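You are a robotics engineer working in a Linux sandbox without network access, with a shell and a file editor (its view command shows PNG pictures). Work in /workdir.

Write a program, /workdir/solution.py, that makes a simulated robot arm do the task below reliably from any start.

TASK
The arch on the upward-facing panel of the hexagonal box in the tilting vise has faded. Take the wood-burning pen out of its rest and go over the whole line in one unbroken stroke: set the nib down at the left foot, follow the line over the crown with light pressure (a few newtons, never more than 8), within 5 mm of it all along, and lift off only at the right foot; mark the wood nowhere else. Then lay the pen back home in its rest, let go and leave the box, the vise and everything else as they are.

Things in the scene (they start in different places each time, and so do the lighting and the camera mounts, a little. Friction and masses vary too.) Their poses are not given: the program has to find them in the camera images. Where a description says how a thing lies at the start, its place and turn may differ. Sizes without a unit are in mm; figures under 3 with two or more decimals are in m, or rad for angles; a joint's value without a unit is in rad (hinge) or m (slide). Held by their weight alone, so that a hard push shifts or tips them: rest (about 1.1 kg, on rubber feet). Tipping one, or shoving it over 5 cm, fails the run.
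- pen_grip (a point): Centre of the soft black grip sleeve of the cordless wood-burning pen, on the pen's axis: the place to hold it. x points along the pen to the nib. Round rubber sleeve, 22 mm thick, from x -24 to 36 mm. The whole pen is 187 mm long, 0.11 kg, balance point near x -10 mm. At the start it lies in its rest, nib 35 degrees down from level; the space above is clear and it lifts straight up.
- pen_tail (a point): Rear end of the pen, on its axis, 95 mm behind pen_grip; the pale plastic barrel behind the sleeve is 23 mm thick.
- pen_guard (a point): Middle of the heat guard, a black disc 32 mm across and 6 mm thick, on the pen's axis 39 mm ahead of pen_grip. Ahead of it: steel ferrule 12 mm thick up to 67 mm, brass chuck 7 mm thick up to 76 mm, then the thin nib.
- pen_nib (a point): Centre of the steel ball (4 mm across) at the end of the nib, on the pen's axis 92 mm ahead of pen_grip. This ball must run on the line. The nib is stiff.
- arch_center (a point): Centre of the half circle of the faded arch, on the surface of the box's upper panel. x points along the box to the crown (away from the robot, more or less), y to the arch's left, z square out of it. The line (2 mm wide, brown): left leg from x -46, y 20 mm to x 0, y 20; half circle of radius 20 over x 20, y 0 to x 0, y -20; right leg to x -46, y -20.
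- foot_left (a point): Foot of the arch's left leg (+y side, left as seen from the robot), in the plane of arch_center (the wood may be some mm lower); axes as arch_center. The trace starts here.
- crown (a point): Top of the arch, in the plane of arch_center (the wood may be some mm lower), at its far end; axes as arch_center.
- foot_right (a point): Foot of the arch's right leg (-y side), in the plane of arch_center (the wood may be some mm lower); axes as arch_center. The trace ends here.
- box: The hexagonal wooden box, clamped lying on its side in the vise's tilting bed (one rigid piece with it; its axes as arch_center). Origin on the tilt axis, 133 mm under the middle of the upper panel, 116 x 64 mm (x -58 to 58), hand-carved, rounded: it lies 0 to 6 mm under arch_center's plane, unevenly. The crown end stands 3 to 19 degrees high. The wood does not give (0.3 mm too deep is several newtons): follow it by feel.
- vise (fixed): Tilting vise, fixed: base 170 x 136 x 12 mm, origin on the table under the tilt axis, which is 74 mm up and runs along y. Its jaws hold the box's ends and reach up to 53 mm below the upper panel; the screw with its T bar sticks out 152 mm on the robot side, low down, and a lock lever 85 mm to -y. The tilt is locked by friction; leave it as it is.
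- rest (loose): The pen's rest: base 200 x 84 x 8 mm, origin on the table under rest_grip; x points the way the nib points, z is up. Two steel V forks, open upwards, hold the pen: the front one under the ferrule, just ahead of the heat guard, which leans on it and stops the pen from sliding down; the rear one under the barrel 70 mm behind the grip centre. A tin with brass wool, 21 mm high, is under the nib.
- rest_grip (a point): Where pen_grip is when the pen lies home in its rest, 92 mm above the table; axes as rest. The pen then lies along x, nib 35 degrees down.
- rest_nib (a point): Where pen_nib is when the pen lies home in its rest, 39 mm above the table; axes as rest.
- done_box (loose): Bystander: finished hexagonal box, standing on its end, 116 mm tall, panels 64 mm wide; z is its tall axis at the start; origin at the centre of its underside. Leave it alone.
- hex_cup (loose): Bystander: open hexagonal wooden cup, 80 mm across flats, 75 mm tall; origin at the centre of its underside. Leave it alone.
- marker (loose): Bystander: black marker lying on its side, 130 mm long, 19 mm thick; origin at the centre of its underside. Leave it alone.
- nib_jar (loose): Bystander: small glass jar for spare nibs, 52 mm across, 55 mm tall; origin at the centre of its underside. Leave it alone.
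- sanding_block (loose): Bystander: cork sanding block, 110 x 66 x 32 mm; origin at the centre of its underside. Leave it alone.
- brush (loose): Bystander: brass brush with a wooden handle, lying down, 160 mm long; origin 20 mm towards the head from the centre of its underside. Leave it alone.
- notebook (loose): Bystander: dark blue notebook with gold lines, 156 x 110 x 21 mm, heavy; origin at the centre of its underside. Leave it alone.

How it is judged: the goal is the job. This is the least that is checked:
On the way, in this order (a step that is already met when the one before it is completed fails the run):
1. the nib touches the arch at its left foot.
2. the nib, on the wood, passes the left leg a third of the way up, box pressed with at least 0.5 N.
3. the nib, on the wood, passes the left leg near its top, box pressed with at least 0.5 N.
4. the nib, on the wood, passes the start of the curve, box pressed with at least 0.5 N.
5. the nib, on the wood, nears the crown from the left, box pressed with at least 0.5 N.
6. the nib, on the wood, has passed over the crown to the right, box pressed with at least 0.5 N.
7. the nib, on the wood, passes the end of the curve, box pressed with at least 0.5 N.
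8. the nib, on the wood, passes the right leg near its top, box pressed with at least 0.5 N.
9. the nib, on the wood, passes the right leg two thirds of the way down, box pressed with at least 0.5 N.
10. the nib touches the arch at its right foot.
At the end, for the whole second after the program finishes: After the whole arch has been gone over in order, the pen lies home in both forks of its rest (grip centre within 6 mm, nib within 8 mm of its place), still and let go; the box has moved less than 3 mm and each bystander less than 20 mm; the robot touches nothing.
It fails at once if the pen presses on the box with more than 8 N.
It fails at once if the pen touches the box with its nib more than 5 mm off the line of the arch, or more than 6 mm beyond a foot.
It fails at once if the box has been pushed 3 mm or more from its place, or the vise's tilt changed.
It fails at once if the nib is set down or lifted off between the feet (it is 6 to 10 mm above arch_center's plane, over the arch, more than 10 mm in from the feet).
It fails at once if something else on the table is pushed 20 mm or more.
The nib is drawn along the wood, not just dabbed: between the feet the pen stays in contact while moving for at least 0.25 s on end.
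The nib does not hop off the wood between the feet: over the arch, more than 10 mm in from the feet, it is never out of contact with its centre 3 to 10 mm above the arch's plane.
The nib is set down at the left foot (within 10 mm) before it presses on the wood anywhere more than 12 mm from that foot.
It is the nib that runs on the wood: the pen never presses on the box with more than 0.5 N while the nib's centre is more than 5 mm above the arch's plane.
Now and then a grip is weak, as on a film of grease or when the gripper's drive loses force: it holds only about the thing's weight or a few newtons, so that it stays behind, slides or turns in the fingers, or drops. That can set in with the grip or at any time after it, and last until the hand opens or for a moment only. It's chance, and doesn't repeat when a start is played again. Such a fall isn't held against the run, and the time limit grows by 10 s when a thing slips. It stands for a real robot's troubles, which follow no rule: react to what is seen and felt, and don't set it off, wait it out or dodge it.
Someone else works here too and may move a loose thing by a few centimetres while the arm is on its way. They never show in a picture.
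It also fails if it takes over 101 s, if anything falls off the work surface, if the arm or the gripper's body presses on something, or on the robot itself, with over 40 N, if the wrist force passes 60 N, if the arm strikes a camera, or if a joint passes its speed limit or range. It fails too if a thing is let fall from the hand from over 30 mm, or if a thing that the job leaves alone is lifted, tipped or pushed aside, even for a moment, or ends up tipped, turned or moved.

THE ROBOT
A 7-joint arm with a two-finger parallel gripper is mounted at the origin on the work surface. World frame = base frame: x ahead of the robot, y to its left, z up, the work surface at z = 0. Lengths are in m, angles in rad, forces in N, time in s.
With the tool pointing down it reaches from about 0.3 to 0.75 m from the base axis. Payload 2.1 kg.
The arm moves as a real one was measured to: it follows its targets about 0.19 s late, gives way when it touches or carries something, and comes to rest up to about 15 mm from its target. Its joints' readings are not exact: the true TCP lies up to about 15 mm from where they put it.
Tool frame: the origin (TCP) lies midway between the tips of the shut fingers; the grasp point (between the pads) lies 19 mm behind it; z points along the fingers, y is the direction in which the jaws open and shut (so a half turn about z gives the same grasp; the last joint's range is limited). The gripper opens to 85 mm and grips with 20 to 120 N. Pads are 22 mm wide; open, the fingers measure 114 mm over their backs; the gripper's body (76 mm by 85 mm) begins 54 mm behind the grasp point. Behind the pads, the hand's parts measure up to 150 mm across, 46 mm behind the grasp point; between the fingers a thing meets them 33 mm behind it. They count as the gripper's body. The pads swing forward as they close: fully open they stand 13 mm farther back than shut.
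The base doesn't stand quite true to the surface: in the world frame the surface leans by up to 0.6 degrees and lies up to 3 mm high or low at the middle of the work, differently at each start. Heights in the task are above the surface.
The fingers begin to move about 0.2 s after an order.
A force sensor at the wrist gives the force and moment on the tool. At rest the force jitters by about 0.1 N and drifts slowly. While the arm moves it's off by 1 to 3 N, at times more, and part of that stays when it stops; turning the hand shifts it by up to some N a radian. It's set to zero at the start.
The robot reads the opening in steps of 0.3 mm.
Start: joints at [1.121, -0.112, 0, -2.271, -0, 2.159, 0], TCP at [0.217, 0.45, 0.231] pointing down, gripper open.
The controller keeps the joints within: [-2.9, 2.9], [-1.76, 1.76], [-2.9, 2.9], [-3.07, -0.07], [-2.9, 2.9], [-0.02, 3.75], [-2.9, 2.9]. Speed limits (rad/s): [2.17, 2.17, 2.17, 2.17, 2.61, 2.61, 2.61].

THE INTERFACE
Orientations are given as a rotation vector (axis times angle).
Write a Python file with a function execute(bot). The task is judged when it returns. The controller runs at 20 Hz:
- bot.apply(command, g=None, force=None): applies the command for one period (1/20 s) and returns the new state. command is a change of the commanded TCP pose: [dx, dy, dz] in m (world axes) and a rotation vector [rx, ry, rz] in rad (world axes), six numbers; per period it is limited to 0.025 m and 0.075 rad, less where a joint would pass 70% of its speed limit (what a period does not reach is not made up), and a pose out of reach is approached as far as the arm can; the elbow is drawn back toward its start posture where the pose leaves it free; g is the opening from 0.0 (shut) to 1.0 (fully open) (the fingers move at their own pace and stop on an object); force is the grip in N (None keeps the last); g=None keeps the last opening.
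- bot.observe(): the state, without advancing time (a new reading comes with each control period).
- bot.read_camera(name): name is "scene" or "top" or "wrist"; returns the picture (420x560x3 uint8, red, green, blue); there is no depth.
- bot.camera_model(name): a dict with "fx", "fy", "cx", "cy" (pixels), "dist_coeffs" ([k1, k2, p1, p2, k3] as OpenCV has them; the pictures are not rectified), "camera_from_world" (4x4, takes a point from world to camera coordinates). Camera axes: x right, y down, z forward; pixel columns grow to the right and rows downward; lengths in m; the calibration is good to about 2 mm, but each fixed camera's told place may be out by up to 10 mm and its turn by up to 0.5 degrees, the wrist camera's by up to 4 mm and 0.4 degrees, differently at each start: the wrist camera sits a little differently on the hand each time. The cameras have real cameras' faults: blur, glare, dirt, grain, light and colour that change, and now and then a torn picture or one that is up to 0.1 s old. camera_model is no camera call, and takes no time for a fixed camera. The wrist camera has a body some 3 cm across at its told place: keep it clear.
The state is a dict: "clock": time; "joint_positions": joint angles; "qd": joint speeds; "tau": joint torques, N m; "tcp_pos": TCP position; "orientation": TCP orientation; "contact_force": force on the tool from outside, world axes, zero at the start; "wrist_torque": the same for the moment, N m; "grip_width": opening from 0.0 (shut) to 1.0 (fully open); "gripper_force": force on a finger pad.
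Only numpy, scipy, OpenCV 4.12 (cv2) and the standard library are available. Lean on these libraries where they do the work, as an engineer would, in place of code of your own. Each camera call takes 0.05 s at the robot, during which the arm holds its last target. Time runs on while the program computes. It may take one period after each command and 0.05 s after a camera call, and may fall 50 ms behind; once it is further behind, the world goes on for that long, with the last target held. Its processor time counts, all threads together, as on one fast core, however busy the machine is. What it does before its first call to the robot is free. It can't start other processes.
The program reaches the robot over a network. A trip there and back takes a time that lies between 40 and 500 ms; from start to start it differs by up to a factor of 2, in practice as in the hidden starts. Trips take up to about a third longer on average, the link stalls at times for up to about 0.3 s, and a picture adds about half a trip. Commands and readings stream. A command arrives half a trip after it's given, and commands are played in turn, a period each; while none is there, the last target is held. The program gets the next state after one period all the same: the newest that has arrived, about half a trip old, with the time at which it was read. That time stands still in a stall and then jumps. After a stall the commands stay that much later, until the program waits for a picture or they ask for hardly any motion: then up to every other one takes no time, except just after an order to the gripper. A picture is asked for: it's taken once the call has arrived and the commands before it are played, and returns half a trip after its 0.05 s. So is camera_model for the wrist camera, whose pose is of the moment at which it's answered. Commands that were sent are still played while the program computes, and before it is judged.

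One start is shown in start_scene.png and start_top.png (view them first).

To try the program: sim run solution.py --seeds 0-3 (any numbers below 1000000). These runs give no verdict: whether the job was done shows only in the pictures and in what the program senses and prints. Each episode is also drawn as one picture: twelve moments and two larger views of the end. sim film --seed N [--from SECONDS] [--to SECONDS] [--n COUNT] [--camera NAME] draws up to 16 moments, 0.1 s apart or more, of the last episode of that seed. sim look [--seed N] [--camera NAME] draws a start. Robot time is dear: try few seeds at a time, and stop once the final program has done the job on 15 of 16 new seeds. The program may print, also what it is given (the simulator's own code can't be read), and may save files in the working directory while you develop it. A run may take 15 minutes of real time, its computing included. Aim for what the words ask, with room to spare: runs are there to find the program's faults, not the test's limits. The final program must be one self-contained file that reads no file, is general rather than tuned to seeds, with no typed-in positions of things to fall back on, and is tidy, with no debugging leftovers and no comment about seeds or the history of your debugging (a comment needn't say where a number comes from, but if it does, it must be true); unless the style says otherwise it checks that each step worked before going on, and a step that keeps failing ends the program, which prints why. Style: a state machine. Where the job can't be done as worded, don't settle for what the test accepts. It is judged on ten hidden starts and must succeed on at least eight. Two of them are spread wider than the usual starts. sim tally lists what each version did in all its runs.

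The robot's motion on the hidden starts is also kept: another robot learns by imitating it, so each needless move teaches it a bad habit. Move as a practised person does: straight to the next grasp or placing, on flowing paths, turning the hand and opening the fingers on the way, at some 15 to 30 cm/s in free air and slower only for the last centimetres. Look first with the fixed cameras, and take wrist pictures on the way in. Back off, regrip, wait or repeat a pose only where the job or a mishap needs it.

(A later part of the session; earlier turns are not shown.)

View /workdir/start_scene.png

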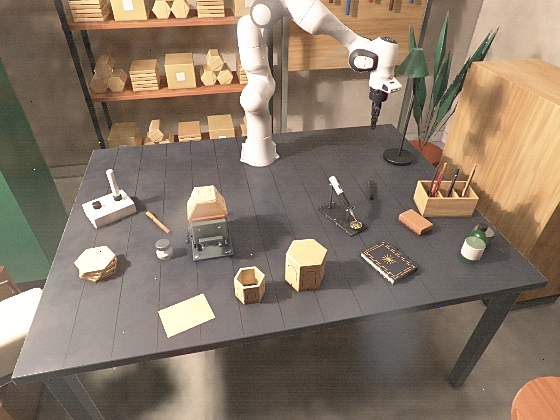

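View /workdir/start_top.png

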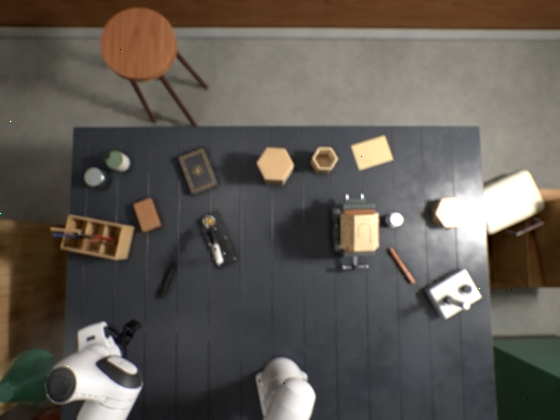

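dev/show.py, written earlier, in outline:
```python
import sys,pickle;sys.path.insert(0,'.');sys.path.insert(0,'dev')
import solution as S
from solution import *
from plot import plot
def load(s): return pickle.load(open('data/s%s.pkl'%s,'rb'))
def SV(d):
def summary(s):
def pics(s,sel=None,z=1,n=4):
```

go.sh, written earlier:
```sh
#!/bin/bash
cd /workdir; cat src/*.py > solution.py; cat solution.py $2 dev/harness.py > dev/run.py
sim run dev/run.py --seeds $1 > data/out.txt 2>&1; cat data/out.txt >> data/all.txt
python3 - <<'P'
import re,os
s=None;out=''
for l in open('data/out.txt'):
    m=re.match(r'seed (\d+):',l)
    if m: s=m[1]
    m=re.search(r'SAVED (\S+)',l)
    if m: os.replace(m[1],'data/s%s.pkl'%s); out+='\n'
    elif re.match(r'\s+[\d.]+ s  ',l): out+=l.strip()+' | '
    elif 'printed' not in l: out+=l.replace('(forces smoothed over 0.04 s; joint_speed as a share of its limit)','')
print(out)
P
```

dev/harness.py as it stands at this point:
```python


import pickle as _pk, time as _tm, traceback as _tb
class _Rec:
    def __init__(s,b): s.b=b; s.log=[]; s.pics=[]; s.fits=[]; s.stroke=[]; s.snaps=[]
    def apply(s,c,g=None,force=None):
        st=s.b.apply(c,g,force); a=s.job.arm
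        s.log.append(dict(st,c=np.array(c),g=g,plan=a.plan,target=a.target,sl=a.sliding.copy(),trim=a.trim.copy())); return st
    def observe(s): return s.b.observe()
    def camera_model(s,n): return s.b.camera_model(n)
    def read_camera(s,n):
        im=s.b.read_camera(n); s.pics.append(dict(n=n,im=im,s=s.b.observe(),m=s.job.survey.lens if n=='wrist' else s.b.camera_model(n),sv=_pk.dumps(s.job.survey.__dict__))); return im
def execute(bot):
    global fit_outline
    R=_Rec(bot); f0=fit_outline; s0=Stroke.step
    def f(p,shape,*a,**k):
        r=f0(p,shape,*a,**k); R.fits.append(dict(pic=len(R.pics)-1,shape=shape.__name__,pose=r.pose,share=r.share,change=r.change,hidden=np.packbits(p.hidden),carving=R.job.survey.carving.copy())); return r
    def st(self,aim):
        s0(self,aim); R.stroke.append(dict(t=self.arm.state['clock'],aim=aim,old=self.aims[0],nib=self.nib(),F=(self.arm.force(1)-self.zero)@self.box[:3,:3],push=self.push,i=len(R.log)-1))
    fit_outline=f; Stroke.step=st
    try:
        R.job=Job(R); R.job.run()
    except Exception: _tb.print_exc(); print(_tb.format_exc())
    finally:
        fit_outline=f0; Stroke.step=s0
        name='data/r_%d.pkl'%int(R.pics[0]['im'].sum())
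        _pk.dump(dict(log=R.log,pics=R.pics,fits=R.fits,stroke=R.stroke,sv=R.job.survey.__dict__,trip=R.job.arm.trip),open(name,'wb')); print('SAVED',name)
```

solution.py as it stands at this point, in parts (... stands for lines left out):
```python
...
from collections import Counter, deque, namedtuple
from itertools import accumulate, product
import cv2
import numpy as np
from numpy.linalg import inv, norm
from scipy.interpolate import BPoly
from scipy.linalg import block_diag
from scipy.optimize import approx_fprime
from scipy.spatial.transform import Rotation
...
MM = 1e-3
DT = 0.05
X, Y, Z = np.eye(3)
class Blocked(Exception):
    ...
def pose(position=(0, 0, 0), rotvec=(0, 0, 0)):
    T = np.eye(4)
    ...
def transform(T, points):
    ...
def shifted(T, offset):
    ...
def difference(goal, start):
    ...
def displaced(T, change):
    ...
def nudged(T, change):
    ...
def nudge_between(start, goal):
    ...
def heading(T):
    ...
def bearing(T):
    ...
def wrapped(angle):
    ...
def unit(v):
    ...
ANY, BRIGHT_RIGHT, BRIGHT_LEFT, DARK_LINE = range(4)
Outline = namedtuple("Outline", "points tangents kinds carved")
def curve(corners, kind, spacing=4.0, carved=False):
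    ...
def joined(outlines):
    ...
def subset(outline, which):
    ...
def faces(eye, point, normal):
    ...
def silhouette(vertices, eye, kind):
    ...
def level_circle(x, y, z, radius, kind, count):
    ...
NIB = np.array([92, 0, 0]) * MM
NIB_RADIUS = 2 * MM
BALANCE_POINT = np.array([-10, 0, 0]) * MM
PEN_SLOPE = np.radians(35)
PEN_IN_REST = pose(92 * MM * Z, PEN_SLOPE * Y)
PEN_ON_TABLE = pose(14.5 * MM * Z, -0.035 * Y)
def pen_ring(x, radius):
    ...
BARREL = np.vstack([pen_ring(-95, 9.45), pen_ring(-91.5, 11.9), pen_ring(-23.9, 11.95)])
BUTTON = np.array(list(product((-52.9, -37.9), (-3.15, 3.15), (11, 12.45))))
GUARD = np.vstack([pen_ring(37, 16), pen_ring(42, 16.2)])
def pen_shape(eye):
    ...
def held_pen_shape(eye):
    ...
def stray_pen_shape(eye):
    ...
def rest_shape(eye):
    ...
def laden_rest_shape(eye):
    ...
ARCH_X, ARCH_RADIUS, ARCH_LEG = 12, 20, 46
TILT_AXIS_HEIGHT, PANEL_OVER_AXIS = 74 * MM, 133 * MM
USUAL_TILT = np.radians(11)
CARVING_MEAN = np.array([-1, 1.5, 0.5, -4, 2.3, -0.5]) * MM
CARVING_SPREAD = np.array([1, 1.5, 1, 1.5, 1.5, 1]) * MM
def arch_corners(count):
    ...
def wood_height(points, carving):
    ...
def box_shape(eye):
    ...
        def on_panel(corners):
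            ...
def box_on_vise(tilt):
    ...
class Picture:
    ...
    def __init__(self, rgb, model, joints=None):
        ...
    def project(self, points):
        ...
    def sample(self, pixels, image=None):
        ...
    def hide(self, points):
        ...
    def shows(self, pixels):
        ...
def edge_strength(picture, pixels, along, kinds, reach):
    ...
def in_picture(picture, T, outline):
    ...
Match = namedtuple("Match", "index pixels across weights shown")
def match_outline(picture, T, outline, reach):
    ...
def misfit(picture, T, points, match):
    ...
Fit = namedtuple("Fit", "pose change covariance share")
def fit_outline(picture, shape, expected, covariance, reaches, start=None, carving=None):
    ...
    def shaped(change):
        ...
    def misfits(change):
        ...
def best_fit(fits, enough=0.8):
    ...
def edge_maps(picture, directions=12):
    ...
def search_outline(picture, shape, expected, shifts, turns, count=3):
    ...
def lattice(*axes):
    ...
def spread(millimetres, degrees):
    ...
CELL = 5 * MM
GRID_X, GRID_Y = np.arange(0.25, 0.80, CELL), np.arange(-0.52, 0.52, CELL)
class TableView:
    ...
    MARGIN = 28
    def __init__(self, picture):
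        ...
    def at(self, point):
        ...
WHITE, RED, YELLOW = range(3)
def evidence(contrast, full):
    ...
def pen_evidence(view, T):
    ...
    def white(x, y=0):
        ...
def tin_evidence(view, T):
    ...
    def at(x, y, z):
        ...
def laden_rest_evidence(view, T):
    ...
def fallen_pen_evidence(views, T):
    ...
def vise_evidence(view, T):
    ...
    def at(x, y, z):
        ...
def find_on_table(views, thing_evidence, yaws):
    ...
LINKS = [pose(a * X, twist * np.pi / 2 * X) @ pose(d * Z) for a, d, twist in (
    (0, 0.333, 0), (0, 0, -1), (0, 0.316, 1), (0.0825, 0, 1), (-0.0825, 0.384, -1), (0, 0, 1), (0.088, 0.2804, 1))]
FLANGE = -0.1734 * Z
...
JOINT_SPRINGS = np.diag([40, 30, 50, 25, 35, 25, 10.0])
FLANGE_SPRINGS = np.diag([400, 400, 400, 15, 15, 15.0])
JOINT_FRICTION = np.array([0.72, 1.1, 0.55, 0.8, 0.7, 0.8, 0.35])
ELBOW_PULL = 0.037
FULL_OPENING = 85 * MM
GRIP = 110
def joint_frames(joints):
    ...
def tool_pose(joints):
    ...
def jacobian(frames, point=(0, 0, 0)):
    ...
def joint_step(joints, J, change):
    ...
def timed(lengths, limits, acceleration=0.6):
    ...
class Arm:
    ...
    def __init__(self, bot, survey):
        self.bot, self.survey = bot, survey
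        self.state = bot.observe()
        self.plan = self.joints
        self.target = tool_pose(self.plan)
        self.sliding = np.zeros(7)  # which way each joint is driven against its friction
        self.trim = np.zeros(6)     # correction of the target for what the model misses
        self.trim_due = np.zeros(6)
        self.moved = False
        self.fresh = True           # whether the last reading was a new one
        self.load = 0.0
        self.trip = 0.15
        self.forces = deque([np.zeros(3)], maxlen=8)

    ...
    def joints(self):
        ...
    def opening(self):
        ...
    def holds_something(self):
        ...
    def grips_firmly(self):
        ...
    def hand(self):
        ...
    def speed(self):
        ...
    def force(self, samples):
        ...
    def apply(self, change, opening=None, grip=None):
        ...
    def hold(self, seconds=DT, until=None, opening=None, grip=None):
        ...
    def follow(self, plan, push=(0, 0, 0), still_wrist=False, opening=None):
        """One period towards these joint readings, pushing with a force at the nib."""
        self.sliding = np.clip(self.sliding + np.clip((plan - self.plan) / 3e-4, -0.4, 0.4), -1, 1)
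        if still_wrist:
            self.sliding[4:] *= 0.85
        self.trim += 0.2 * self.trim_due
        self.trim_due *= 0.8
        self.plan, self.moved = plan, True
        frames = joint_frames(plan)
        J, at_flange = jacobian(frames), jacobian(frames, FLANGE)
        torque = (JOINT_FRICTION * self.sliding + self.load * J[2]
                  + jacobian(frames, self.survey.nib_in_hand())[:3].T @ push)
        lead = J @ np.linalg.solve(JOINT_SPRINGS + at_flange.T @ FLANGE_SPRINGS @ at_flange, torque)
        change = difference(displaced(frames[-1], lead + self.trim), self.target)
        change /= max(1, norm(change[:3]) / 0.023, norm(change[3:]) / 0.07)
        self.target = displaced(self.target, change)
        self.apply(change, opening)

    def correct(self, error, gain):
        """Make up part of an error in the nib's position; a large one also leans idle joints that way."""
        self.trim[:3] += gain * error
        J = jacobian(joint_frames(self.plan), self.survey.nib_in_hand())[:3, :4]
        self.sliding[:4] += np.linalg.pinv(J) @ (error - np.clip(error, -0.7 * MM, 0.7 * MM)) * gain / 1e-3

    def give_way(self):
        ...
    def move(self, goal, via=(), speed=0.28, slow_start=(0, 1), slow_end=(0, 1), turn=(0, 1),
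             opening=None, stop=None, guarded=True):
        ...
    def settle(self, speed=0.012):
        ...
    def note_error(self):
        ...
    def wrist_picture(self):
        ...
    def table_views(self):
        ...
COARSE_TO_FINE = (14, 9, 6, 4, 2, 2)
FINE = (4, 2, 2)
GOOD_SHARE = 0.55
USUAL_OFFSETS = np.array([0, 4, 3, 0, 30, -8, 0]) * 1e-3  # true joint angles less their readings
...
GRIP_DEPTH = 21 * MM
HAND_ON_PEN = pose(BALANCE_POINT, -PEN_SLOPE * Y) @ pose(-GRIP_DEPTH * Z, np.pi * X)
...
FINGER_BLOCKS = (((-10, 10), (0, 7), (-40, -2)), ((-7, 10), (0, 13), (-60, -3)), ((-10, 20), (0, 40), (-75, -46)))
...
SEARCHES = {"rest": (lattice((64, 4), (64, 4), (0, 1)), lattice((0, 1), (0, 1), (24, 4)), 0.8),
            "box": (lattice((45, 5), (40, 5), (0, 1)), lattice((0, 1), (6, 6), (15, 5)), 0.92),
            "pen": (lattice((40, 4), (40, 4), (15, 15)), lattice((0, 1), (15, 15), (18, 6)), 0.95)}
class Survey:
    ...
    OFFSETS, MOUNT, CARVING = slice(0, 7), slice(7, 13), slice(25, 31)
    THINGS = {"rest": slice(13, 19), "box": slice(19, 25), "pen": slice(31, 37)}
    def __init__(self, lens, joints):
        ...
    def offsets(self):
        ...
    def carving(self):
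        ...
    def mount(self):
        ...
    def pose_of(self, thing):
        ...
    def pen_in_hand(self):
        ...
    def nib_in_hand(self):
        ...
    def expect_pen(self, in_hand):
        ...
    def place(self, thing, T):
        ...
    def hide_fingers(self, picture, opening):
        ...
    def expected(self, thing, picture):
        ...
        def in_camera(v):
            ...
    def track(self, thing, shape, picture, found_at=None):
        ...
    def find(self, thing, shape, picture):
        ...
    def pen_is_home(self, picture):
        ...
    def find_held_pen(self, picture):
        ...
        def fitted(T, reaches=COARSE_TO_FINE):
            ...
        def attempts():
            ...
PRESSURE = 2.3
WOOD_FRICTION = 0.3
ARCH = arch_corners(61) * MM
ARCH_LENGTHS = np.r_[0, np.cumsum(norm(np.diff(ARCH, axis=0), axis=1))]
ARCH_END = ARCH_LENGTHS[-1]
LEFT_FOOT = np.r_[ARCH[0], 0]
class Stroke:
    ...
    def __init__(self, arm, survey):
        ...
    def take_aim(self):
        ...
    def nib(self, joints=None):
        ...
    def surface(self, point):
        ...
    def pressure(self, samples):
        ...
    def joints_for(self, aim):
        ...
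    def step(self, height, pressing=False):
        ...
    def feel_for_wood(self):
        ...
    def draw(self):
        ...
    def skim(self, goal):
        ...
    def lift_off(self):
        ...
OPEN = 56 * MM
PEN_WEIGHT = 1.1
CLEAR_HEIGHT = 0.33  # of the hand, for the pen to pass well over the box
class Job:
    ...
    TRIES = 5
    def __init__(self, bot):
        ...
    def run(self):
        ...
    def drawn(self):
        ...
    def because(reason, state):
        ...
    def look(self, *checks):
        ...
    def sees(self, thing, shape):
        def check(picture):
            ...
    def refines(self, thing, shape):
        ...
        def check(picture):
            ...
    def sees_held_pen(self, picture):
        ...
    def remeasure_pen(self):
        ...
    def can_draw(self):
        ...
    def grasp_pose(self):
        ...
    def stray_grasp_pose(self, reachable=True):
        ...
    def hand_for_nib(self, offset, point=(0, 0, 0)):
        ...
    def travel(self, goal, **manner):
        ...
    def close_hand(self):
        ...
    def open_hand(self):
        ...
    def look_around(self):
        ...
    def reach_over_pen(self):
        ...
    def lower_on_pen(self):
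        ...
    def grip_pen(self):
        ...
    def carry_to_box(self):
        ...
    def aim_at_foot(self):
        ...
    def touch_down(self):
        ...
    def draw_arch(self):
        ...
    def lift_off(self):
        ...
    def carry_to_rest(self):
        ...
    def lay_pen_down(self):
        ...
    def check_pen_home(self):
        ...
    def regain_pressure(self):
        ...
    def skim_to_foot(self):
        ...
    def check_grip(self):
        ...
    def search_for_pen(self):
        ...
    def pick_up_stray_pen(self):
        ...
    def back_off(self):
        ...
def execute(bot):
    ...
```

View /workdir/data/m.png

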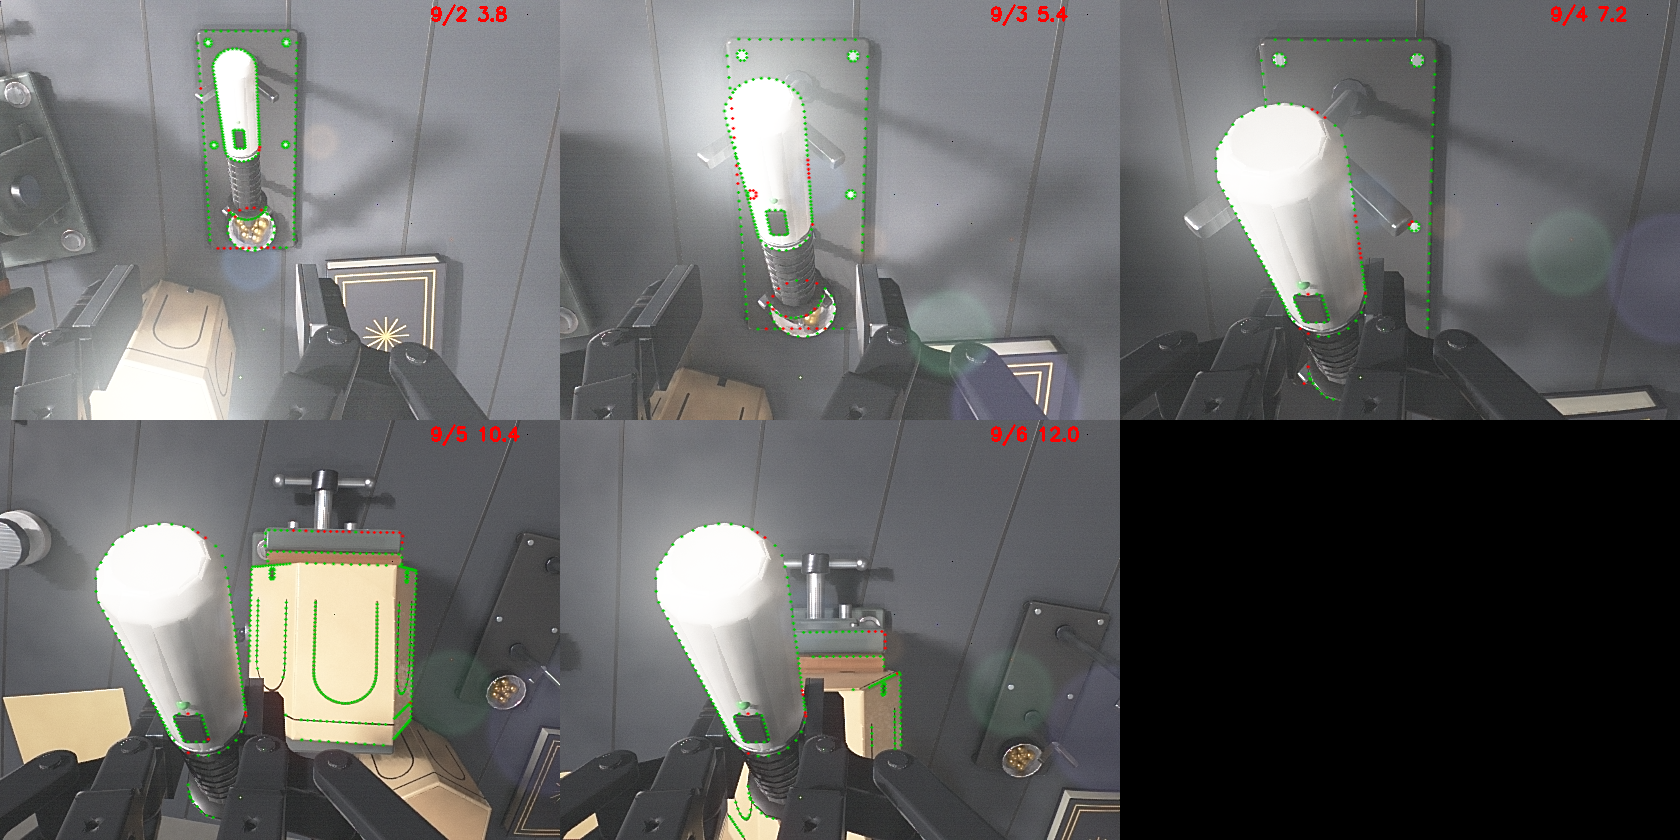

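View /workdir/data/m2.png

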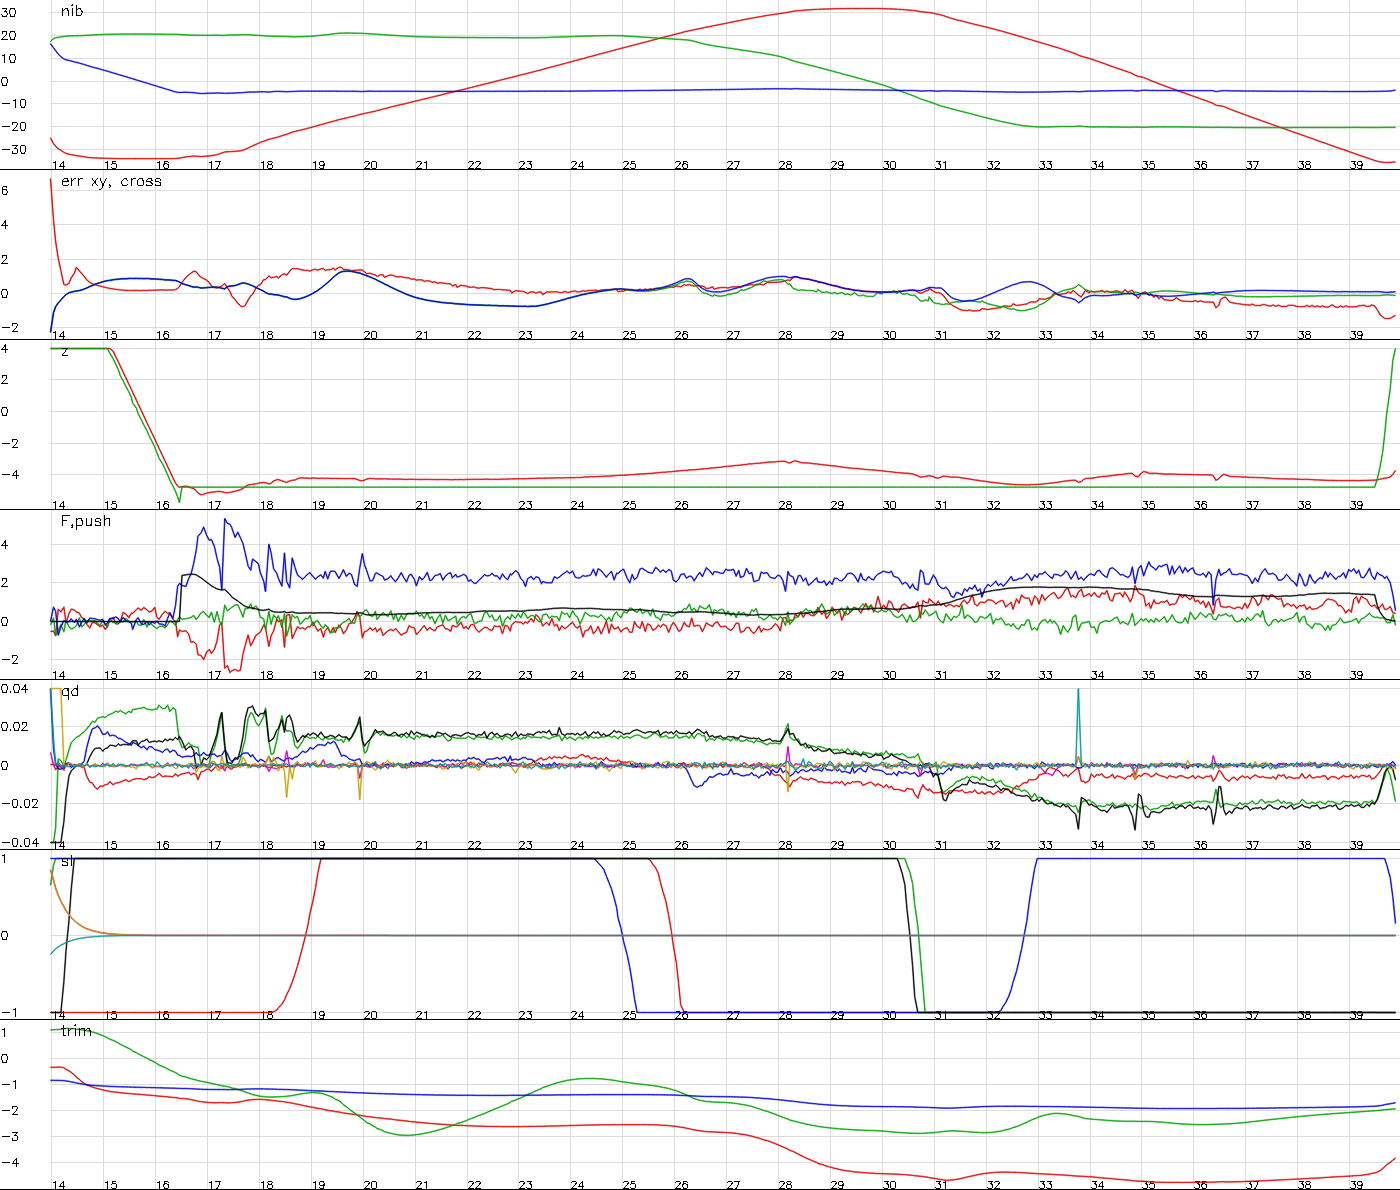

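```bash
cd /workdir; python3 - <<'E'
s=open('dev/harness.py').read()
s=s.replace("def st(self,aim):\n        s0(self,aim);","def st(self,*a,**k):\n        s0(self,*a,**k); aim=self.aim.copy();").replace("old=self.aims[0]","old=self.aims[0].copy()").replace("_tb.print_exc(); ","")
s=s.replace("st=s.b.apply(c,g,force); a=s.job.arm","g,force=globals().get('_inject',lambda j,g,f:(g,f))(s.job,g,force); st=s.b.apply(c,g,force); a=s.job.arm")
s=s.replace("R=_Rec(bot);","R=_Rec(globals().get('_wrap',lambda b:b)(bot));")
open('dev/harness.py','w').write(s)
E
dev/go.sh 6-7; python3 dev/show.py 7 6; cp data/m2.png data/m.png; python3 -c "
import sys;sys.path.insert(0,'dev')
from show import *
plots(7,0,60)"
```

View /workdir/data/m.png

View /workdir/data/m2.png

```text
seed 6: ran (48.73 s, 0.93 s of it while the program computed)
  peaks : {'wrist_N': 5.62, 'joint_speed': 0.27}
0.1 look around | 0.5 reach over pen | 4.8 lower on pen | 7.2 grip pen | 8.3 carry to box | 10.2 aim at foot | 12.6 touch down | 15.9 draw arch | 39.0 lift off | 39.4 carry to rest | 42.0 lay pen down | 45.5 check pen home |     Done: the arch is drawn and the pen lies home.

seed 7: ran (49.2 s, 0.69 s of it while the program computed)
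  peaks : {'wrist_N': 4.02, 'joint_speed': 0.29}
0.1 look around | 0.5 reach over pen | 3.6 lower on pen | 6.0 grip pen | 7.1 carry to box | 10.6 aim at foot | 13.2 touch down | 16.1 draw arch | 39.2 lift off | 39.6 carry to rest | 43.0 lay pen down | 45.9 check pen home |     Done: the arch is drawn and the pen lies home.

seed 6 drawn, picture: /workdir/pics/film_27_6.png
seed 7 drawn, picture: /workdir/pics/film_27_7.png
2 run

seed 7 trip 0.11 T 47.3 cal [  0.3  10.9   4.8   3.6  32.2 -10.9  -2.6   0.1  -0.1  -0.5   1.5  -0.7  -0.6] carv [-1.1  1.   0.7 -3.8  2.5 -0.5] tilt 10
    2lad:0.96(0.5) 3lad:0.84(2.2) 4hel:0.86(0.0) 4res:1.00(1.0) 5hel:0.92(0.0) 5box:0.98(1.6) 6hel:0.95(0.0) 6box:0.81(0.3) 7hel:0.92(0.0) 7res:0.96(0.5) 8lad:0.95(0.6) 8pen:0.97(0.7) 8res:0.96(0.7)
    nib [84.4  1.7 39.3] [84.3  1.6 39.5] [84.6  1.4 39.3] [84.5  1.5 39.4]
    cross -2.3..1.6  F mid 1.4..3.2 max 3.6 first [-33.8  20.7  -3.7] last [-34.5 -20.   -2.9] z -4.0..-2.5
seed 6 trip 0.11 T 46.9 cal [-0.2  6.2  4.3  5.4 34.7 -8.6 -2.2 -0.3 -0.3  1.6  0.5  0.3 -0.1] carv [-1.1  1.5  0.7 -4.2  2.3 -0.4] tilt 19
    2lad:0.94(0.9) 3lad:0.91(2.4) 4hel:0.87(0.0) 4res:0.91(0.6) 5hel:0.90(0.0) 5box:0.98(6.8) 6hel:0.90(0.0) 6box:0.87(0.5) 7hel:0.79(0.1) 7res:0.93(0.7) 8lad:0.91(0.4) 8pen:0.96(1.5) 8res:0.93(0.3)
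    nib [83.9 -0.1 38.3] [84.1 -0.3 37.8] [84.3 -0.4 37.9] [84.  -0.2 38.1]
    cross -2.8..2.1  F mid 1.3..4.8 max 5.4 first [-34.2  20.1  -3.8] last [-35.3 -19.9  -2.8] z -4.7..-3.0
```

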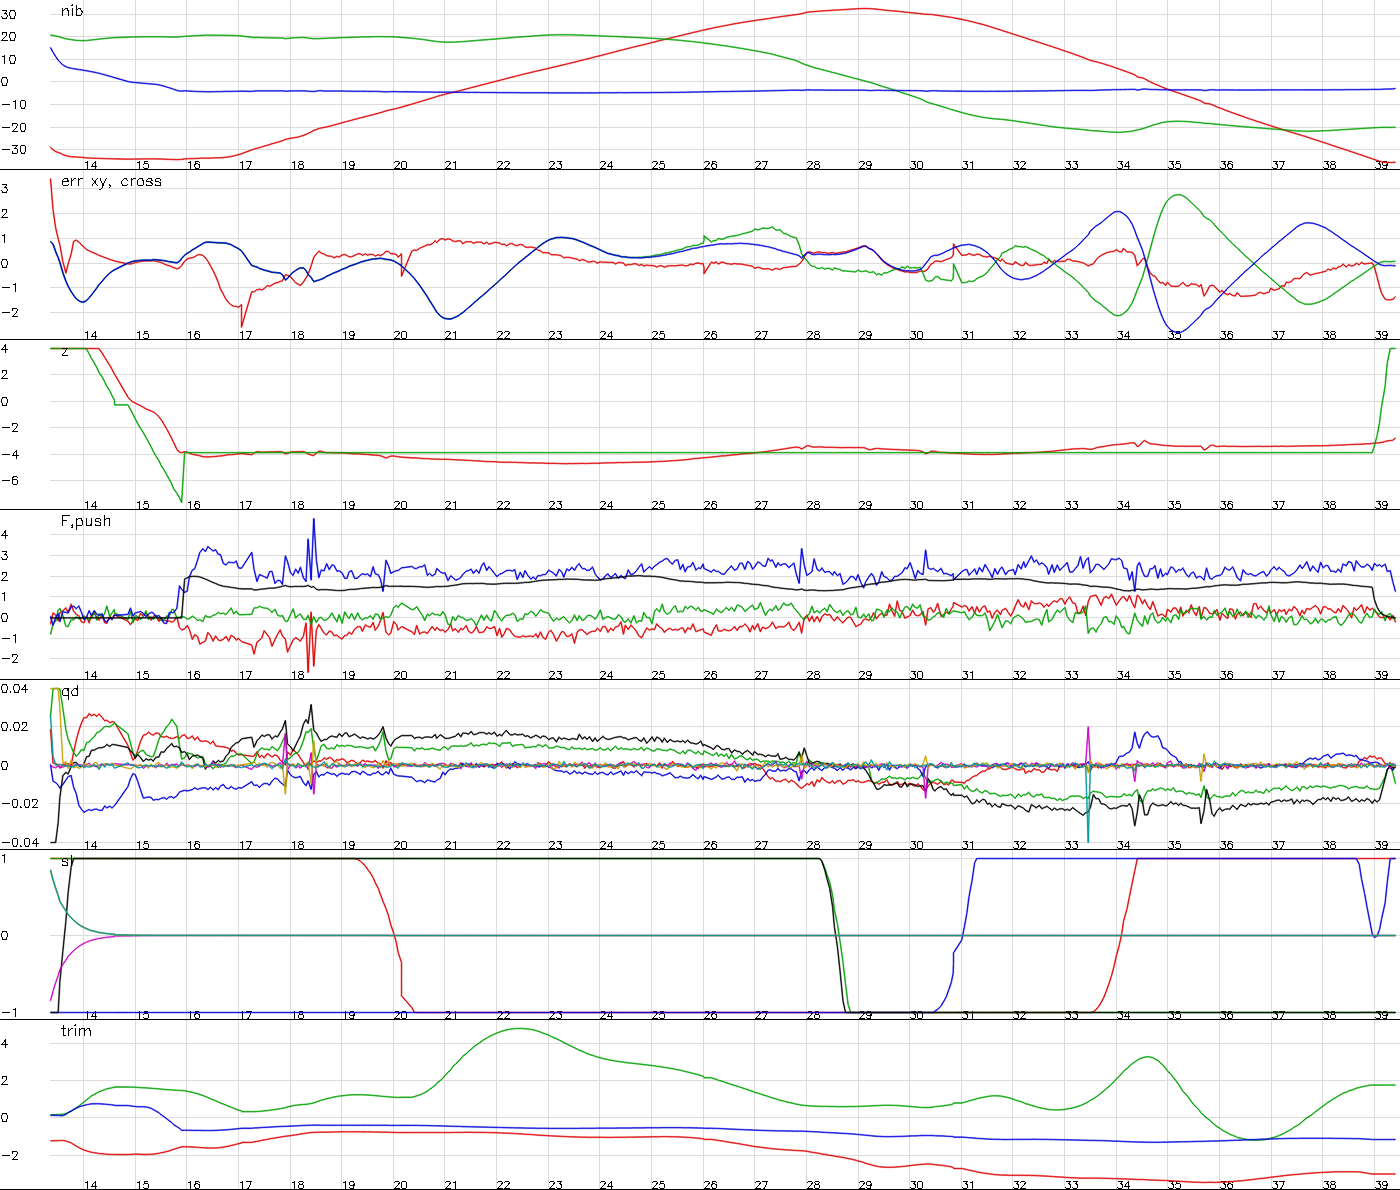

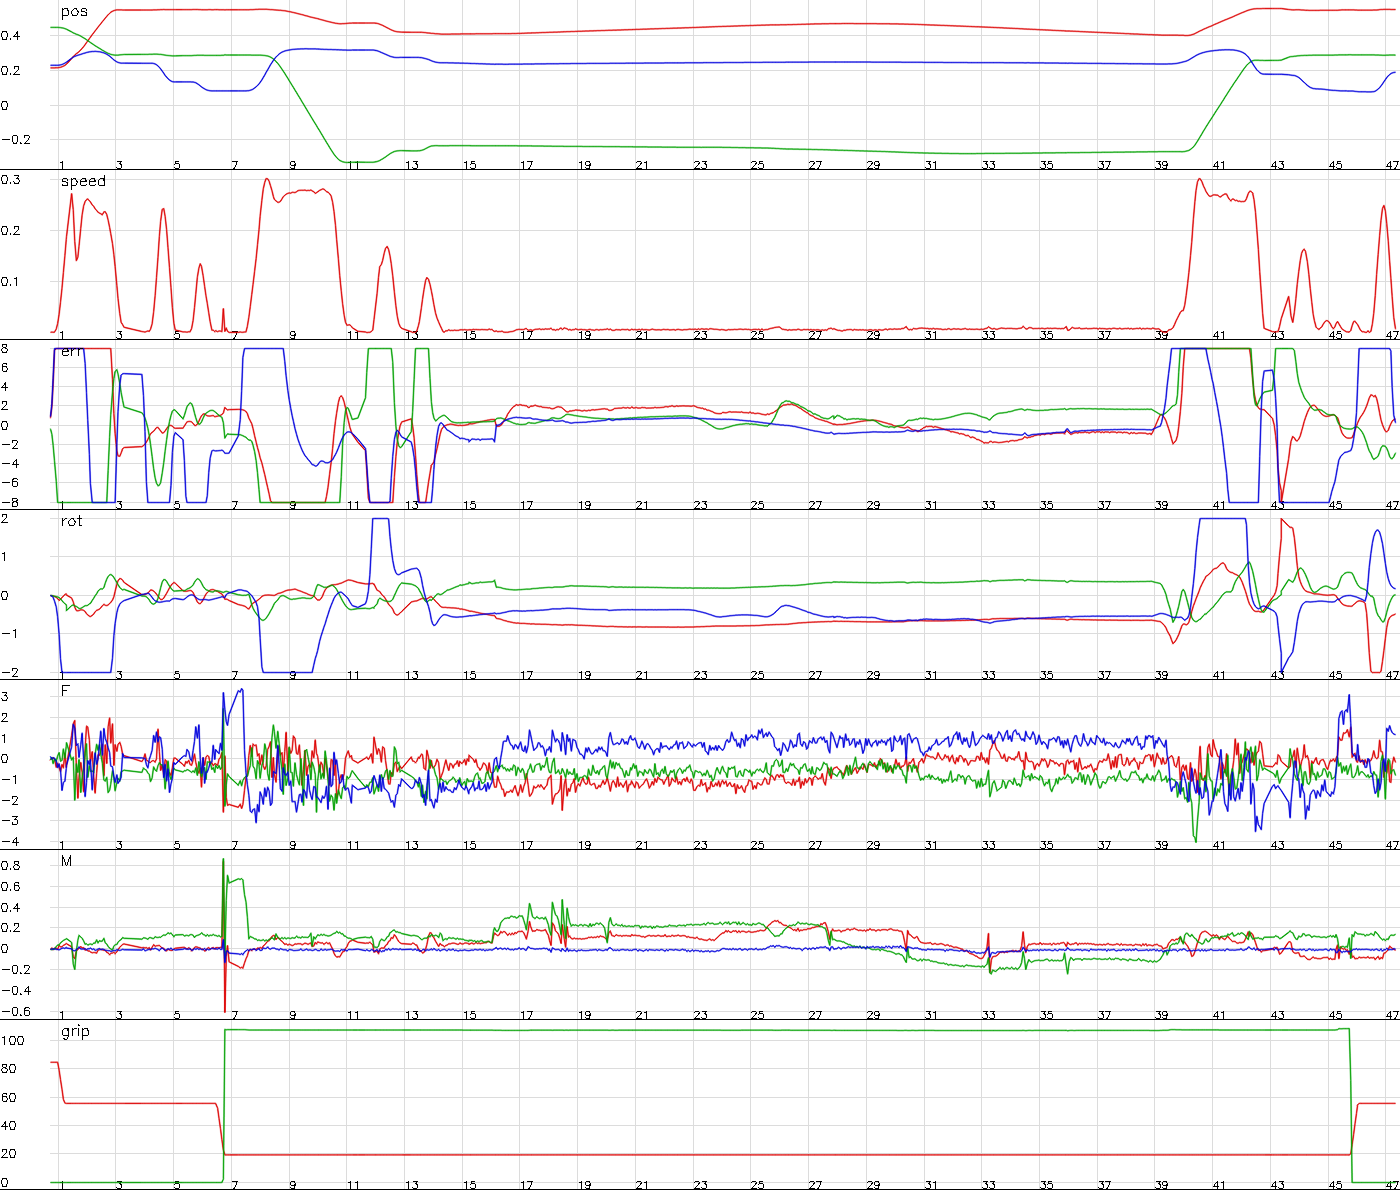

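```bash
cd /workdir; cat > /tmp/f.py <<'E'
import sys;sys.path.insert(0,'dev')
from show import *
from scipy.ndimage import uniform_filter1d as uf, maximum_filter1d as mf, minimum_filter1d as nf
np.set_printoptions(precision=2)
for s in ('e4','e5',3,6,7):
    D=load(s);L=D['log'];g=lambda k:np.array([l[k] for l in L]);qd=uf(g('qd'),3,axis=0);tau=g('tau');sv=SV(D['sv'])
    for x in D['stroke']: tau[x['i']]+=jacobian(joint_frames(L[x['i']]['joint_positions']),sv.nib_in_hand())[:3].T@(sv.pose_of('box')[:3,:3]@x['F'])
    ok=(mf(abs(np.gradient(qd,axis=0)).max(1),3)<.006)&(g('gripper_force')>50)&(g('tcp_pos')[:,2]>.2)&(g('tcp_pos')[:,2]<.27);q=g('joint_positions');o=[]
    for j in range(4):
        k=ok&(abs(qd[:,j])>.003);A=np.c_[np.sign(qd[k,j]),np.ones(k.sum()),(q[k,1:4]-q[k,1:4].mean(0))*(j>0)];x=np.linalg.lstsq(A,tau[k,j],rcond=None)[0];o.append(x[0])
    print(s,np.array(o))
E
python3 /tmp/f.py
cat > dev/armsim.py <<'E'
import sys;sys.path.insert(0,'dev')
from show import *
KD=np.diag([4,6,5,5,3,2,1.]);KXD=np.diag([37,37,37,2,2,2.])
class Bot:
    def __init__(s,q,sv,trip,fr,mu,rng,bias):
        s.q=q.copy();s.qt=q.copy();s.v=np.zeros(7);s.T=tool_pose(q);s.sv=sv;s.fr=fr;s.mu=mu;s.rng=rng;s.t=0;s.F=np.zeros(3);s.f=np.zeros(7);s.bias=bias
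        s.cq=deque([np.zeros(6)]*round(trip/DT+1));s.box=sv.pose_of('box');s.nib=sv.nib_in_hand();s.log=[]
    def observe(s): return dict(clock=s.t,joint_positions=s.q.copy(),qd=s.v.copy(),contact_force=s.F+s.rng.normal(0,.27,3),grip_width=.23,gripper_force=108)
    def apply(s,c,g=None,f=None):
        s.cq.append(c);s.T=displaced(s.T,s.cq.popleft());F=joint_frames(s.qt);q0=s.qt;s.qt=joint_step(s.qt,jacobian(F),difference(s.T,F[-1]))
        F=joint_frames(s.q+s.sv.offsets);Jf=jacobian(F,FLANGE);K=JOINT_SPRINGS+Jf.T@FLANGE_SPRINGS@Jf;D=KD+Jf.T@KXD@Jf
        M=np.diag([.35,.8,.3,.25,.1,.1,.08])+Jf[:3].T@Jf[:3]*4.5;R=s.box[:3,:3];Jn=R.T@jacobian(F,s.nib)[:3];p=transform(inv(s.box)@F[-1],s.nib);h=DT/8;A=inv(M+h*D)*h
        w=lambda p:wood_height(p,s.sv.carving)+NIB_RADIUS-.003
        for i in range(8):
            u=Jn@s.v;N=max(0,(w(p)-p[2])*8000-60*u[2]) if w(p)>p[2] else 0;Fc=np.r_[-s.mu*N*u[:2]/np.hypot(norm(u[:2]),.001),N]
            v=A@(M@s.v/h+K@(q0+(s.qt-q0)*(i+1)/8-s.q)+Jn.T@Fc+s.f+s.bias)
            for it in range(4):
                for j in range(7):
                    n=min(max(s.f[j]-v[j]/A[j,j],-s.fr[j]),s.fr[j]);v+=A[:,j]*(n-s.f[j]);s.f[j]=n
            s.v=v;s.q=s.q+h*v;p=p+h*Jn@v
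        s.F=R@Fc;s.t+=DT;s.log.append(np.r_[p*1e3,N,norm(Fc)]);return s.observe()
DD={}
def trial(a):
    s,trip,k,patch=a;exec(patch,S.__dict__)
    if s not in DD: DD[s]=load(s)
    D=DD[s];sv=SV(D['sv']);rng=np.random.default_rng(k)
    b=Bot(D['pics'][6]['s']['joint_positions'],sv,trip,FR*rng.uniform(.85,1.15,7),rng.uniform(.2,.45),rng,rng.normal(0,.08,7))
    j=Job.__new__(Job);j.survey=sv;j.arm=Arm(b,sv);j.arm.trip=trip;j.touch_down();ok=j.stroke.draw();j.stroke.lift_off();j.arm.hold(.8)
    L=np.array(b.log);c=L[:,3]>0;e=np.where(L[:,0]<12,abs(L[:,1]),np.hypot(L[:,0]-12,L[:,1]))-20;mid=(np.cumsum(c)>0)&(L[:,0]>-28)
    return abs(e[c]).max(),L[mid,3].min() if mid.any() else 0,L[:,4].max(),-34-L[c,0].min(),ok
FR=np.array([.72,1.1,.48,.8,.7,.8,.35])
def study(patches,trips=(.11,)):
    from multiprocessing import Pool
    for name,p in patches:
      for trip in trips:
        with Pool(4) as P: r=np.array(P.map(trial,[(s,trip,k*10+i,p) for i,s in enumerate((2,3,4,5,6,7,8,9)) for k in range(2)]))
        print(name,trip,'cross mean %.2f max %.2f Fmin %.1f Fmax %.1f beyond %.1f ok %.2f'%(r[:,0].mean(),r[:,0].max(),r[:,1].min(),r[:,2].max(),r[:,3].max(),r[:,4].mean()),flush=True)
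E
cat > /tmp/st.py <<'E'
import sys;sys.path.insert(0,'dev')
from armsim import *
import inspect,textwrap
def patch(cls,fn,*pairs):
    s=textwrap.dedent(inspect.getsource(getattr(getattr(S,cls),fn)))
    for a,b in zip(pairs[::2],pairs[1::2]): assert a in s,a; s=s.replace(a,b)
    return s+'\n%s.%s=%s\n'%(cls,fn,fn)
def swing(k,v): return patch('Arm','follow','    self.sliding = np','    old=self.sliding[[0,2]]\n    self.sliding = np','self.sliding[4:] *= 0.85','self.sliding[4:] *= 0.85; self.sliding[[0,2]]=old+0.3*(%f*np.clip((plan-self.plan)[[0,2]].sum()/DT/%f,-1,1)-old)'%(k,v))
def each(k,v): return patch('Arm','follow','    self.sliding = np','    old=self.sliding[[0,2]]\n    self.sliding = np','self.sliding[4:] *= 0.85','self.sliding[4:] *= 0.85; self.sliding[[0,2]]=old+0.3*(%f*np.clip((plan-self.plan)[[0,2]]/DT/%f,-1,1)-old)'%(k,v))
nolean=patch('Arm','correct','gain / 1e-3','0')
gain=lambda g:patch('Stroke','step','0.45 * DT','%f * DT'%g)
if __name__=='__main__': study([('base',''),('nolean',nolean),('sw0',swing(0,.004)+nolean),('sw.4',swing(.4,.004)+nolean),('sw.7',swing(.7,.004)+nolean),('sw.7w',swing(.7,.01)+nolean),('sw.7lean',swing(.7,.004)),('each',each(.8,.003)+nolean),('sw.7g',swing(.7,.004)+nolean+gain(.65))])
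E
OMP_NUM_THREADS=1 python3 /tmp/st.py
```

```text
e4 [0.68 0.9  0.42 0.77]
e5 [0.75 0.83 0.45 0.89]
3 [0.78 0.88 0.62 0.79]
6 [0.74 0.98 0.54 0.86]
7 [0.53 0.96 0.65 0.75]
base 0.11 cross mean 1.86 max 3.61 Fmin 1.4 Fmax 3.2 beyond 0.2 ok 1.00
nolean 0.11 cross mean 1.87 max 3.66 Fmin 1.4 Fmax 3.2 beyond 0.2 ok 1.00
sw0 0.11 cross mean 1.34 max 2.06 Fmin 1.4 Fmax 3.2 beyond 0.2 ok 1.00
sw.4 0.11 cross mean 0.97 max 1.76 Fmin 1.4 Fmax 3.2 beyond 0.1 ok 1.00
sw.7 0.11 cross mean 0.98 max 1.59 Fmin 1.4 Fmax 3.2 beyond 0.1 ok 1.00
sw.7w 0.11 cross mean 1.01 max 1.78 Fmin 1.4 Fmax 3.2 beyond 0.1 ok 1.00
sw.7lean 0.11 cross mean 0.95 max 1.47 Fmin 1.4 Fmax 3.2 beyond 0.1 ok 1.00
each 0.11 cross mean 0.94 max 1.44 Fmin 1.4 Fmax 3.2 beyond 0.2 ok 1.00
sw.7g 0.11 cross mean 0.92 max 1.54 Fmin 1.4 Fmax 3.2 beyond 0.2 ok 1.00
```

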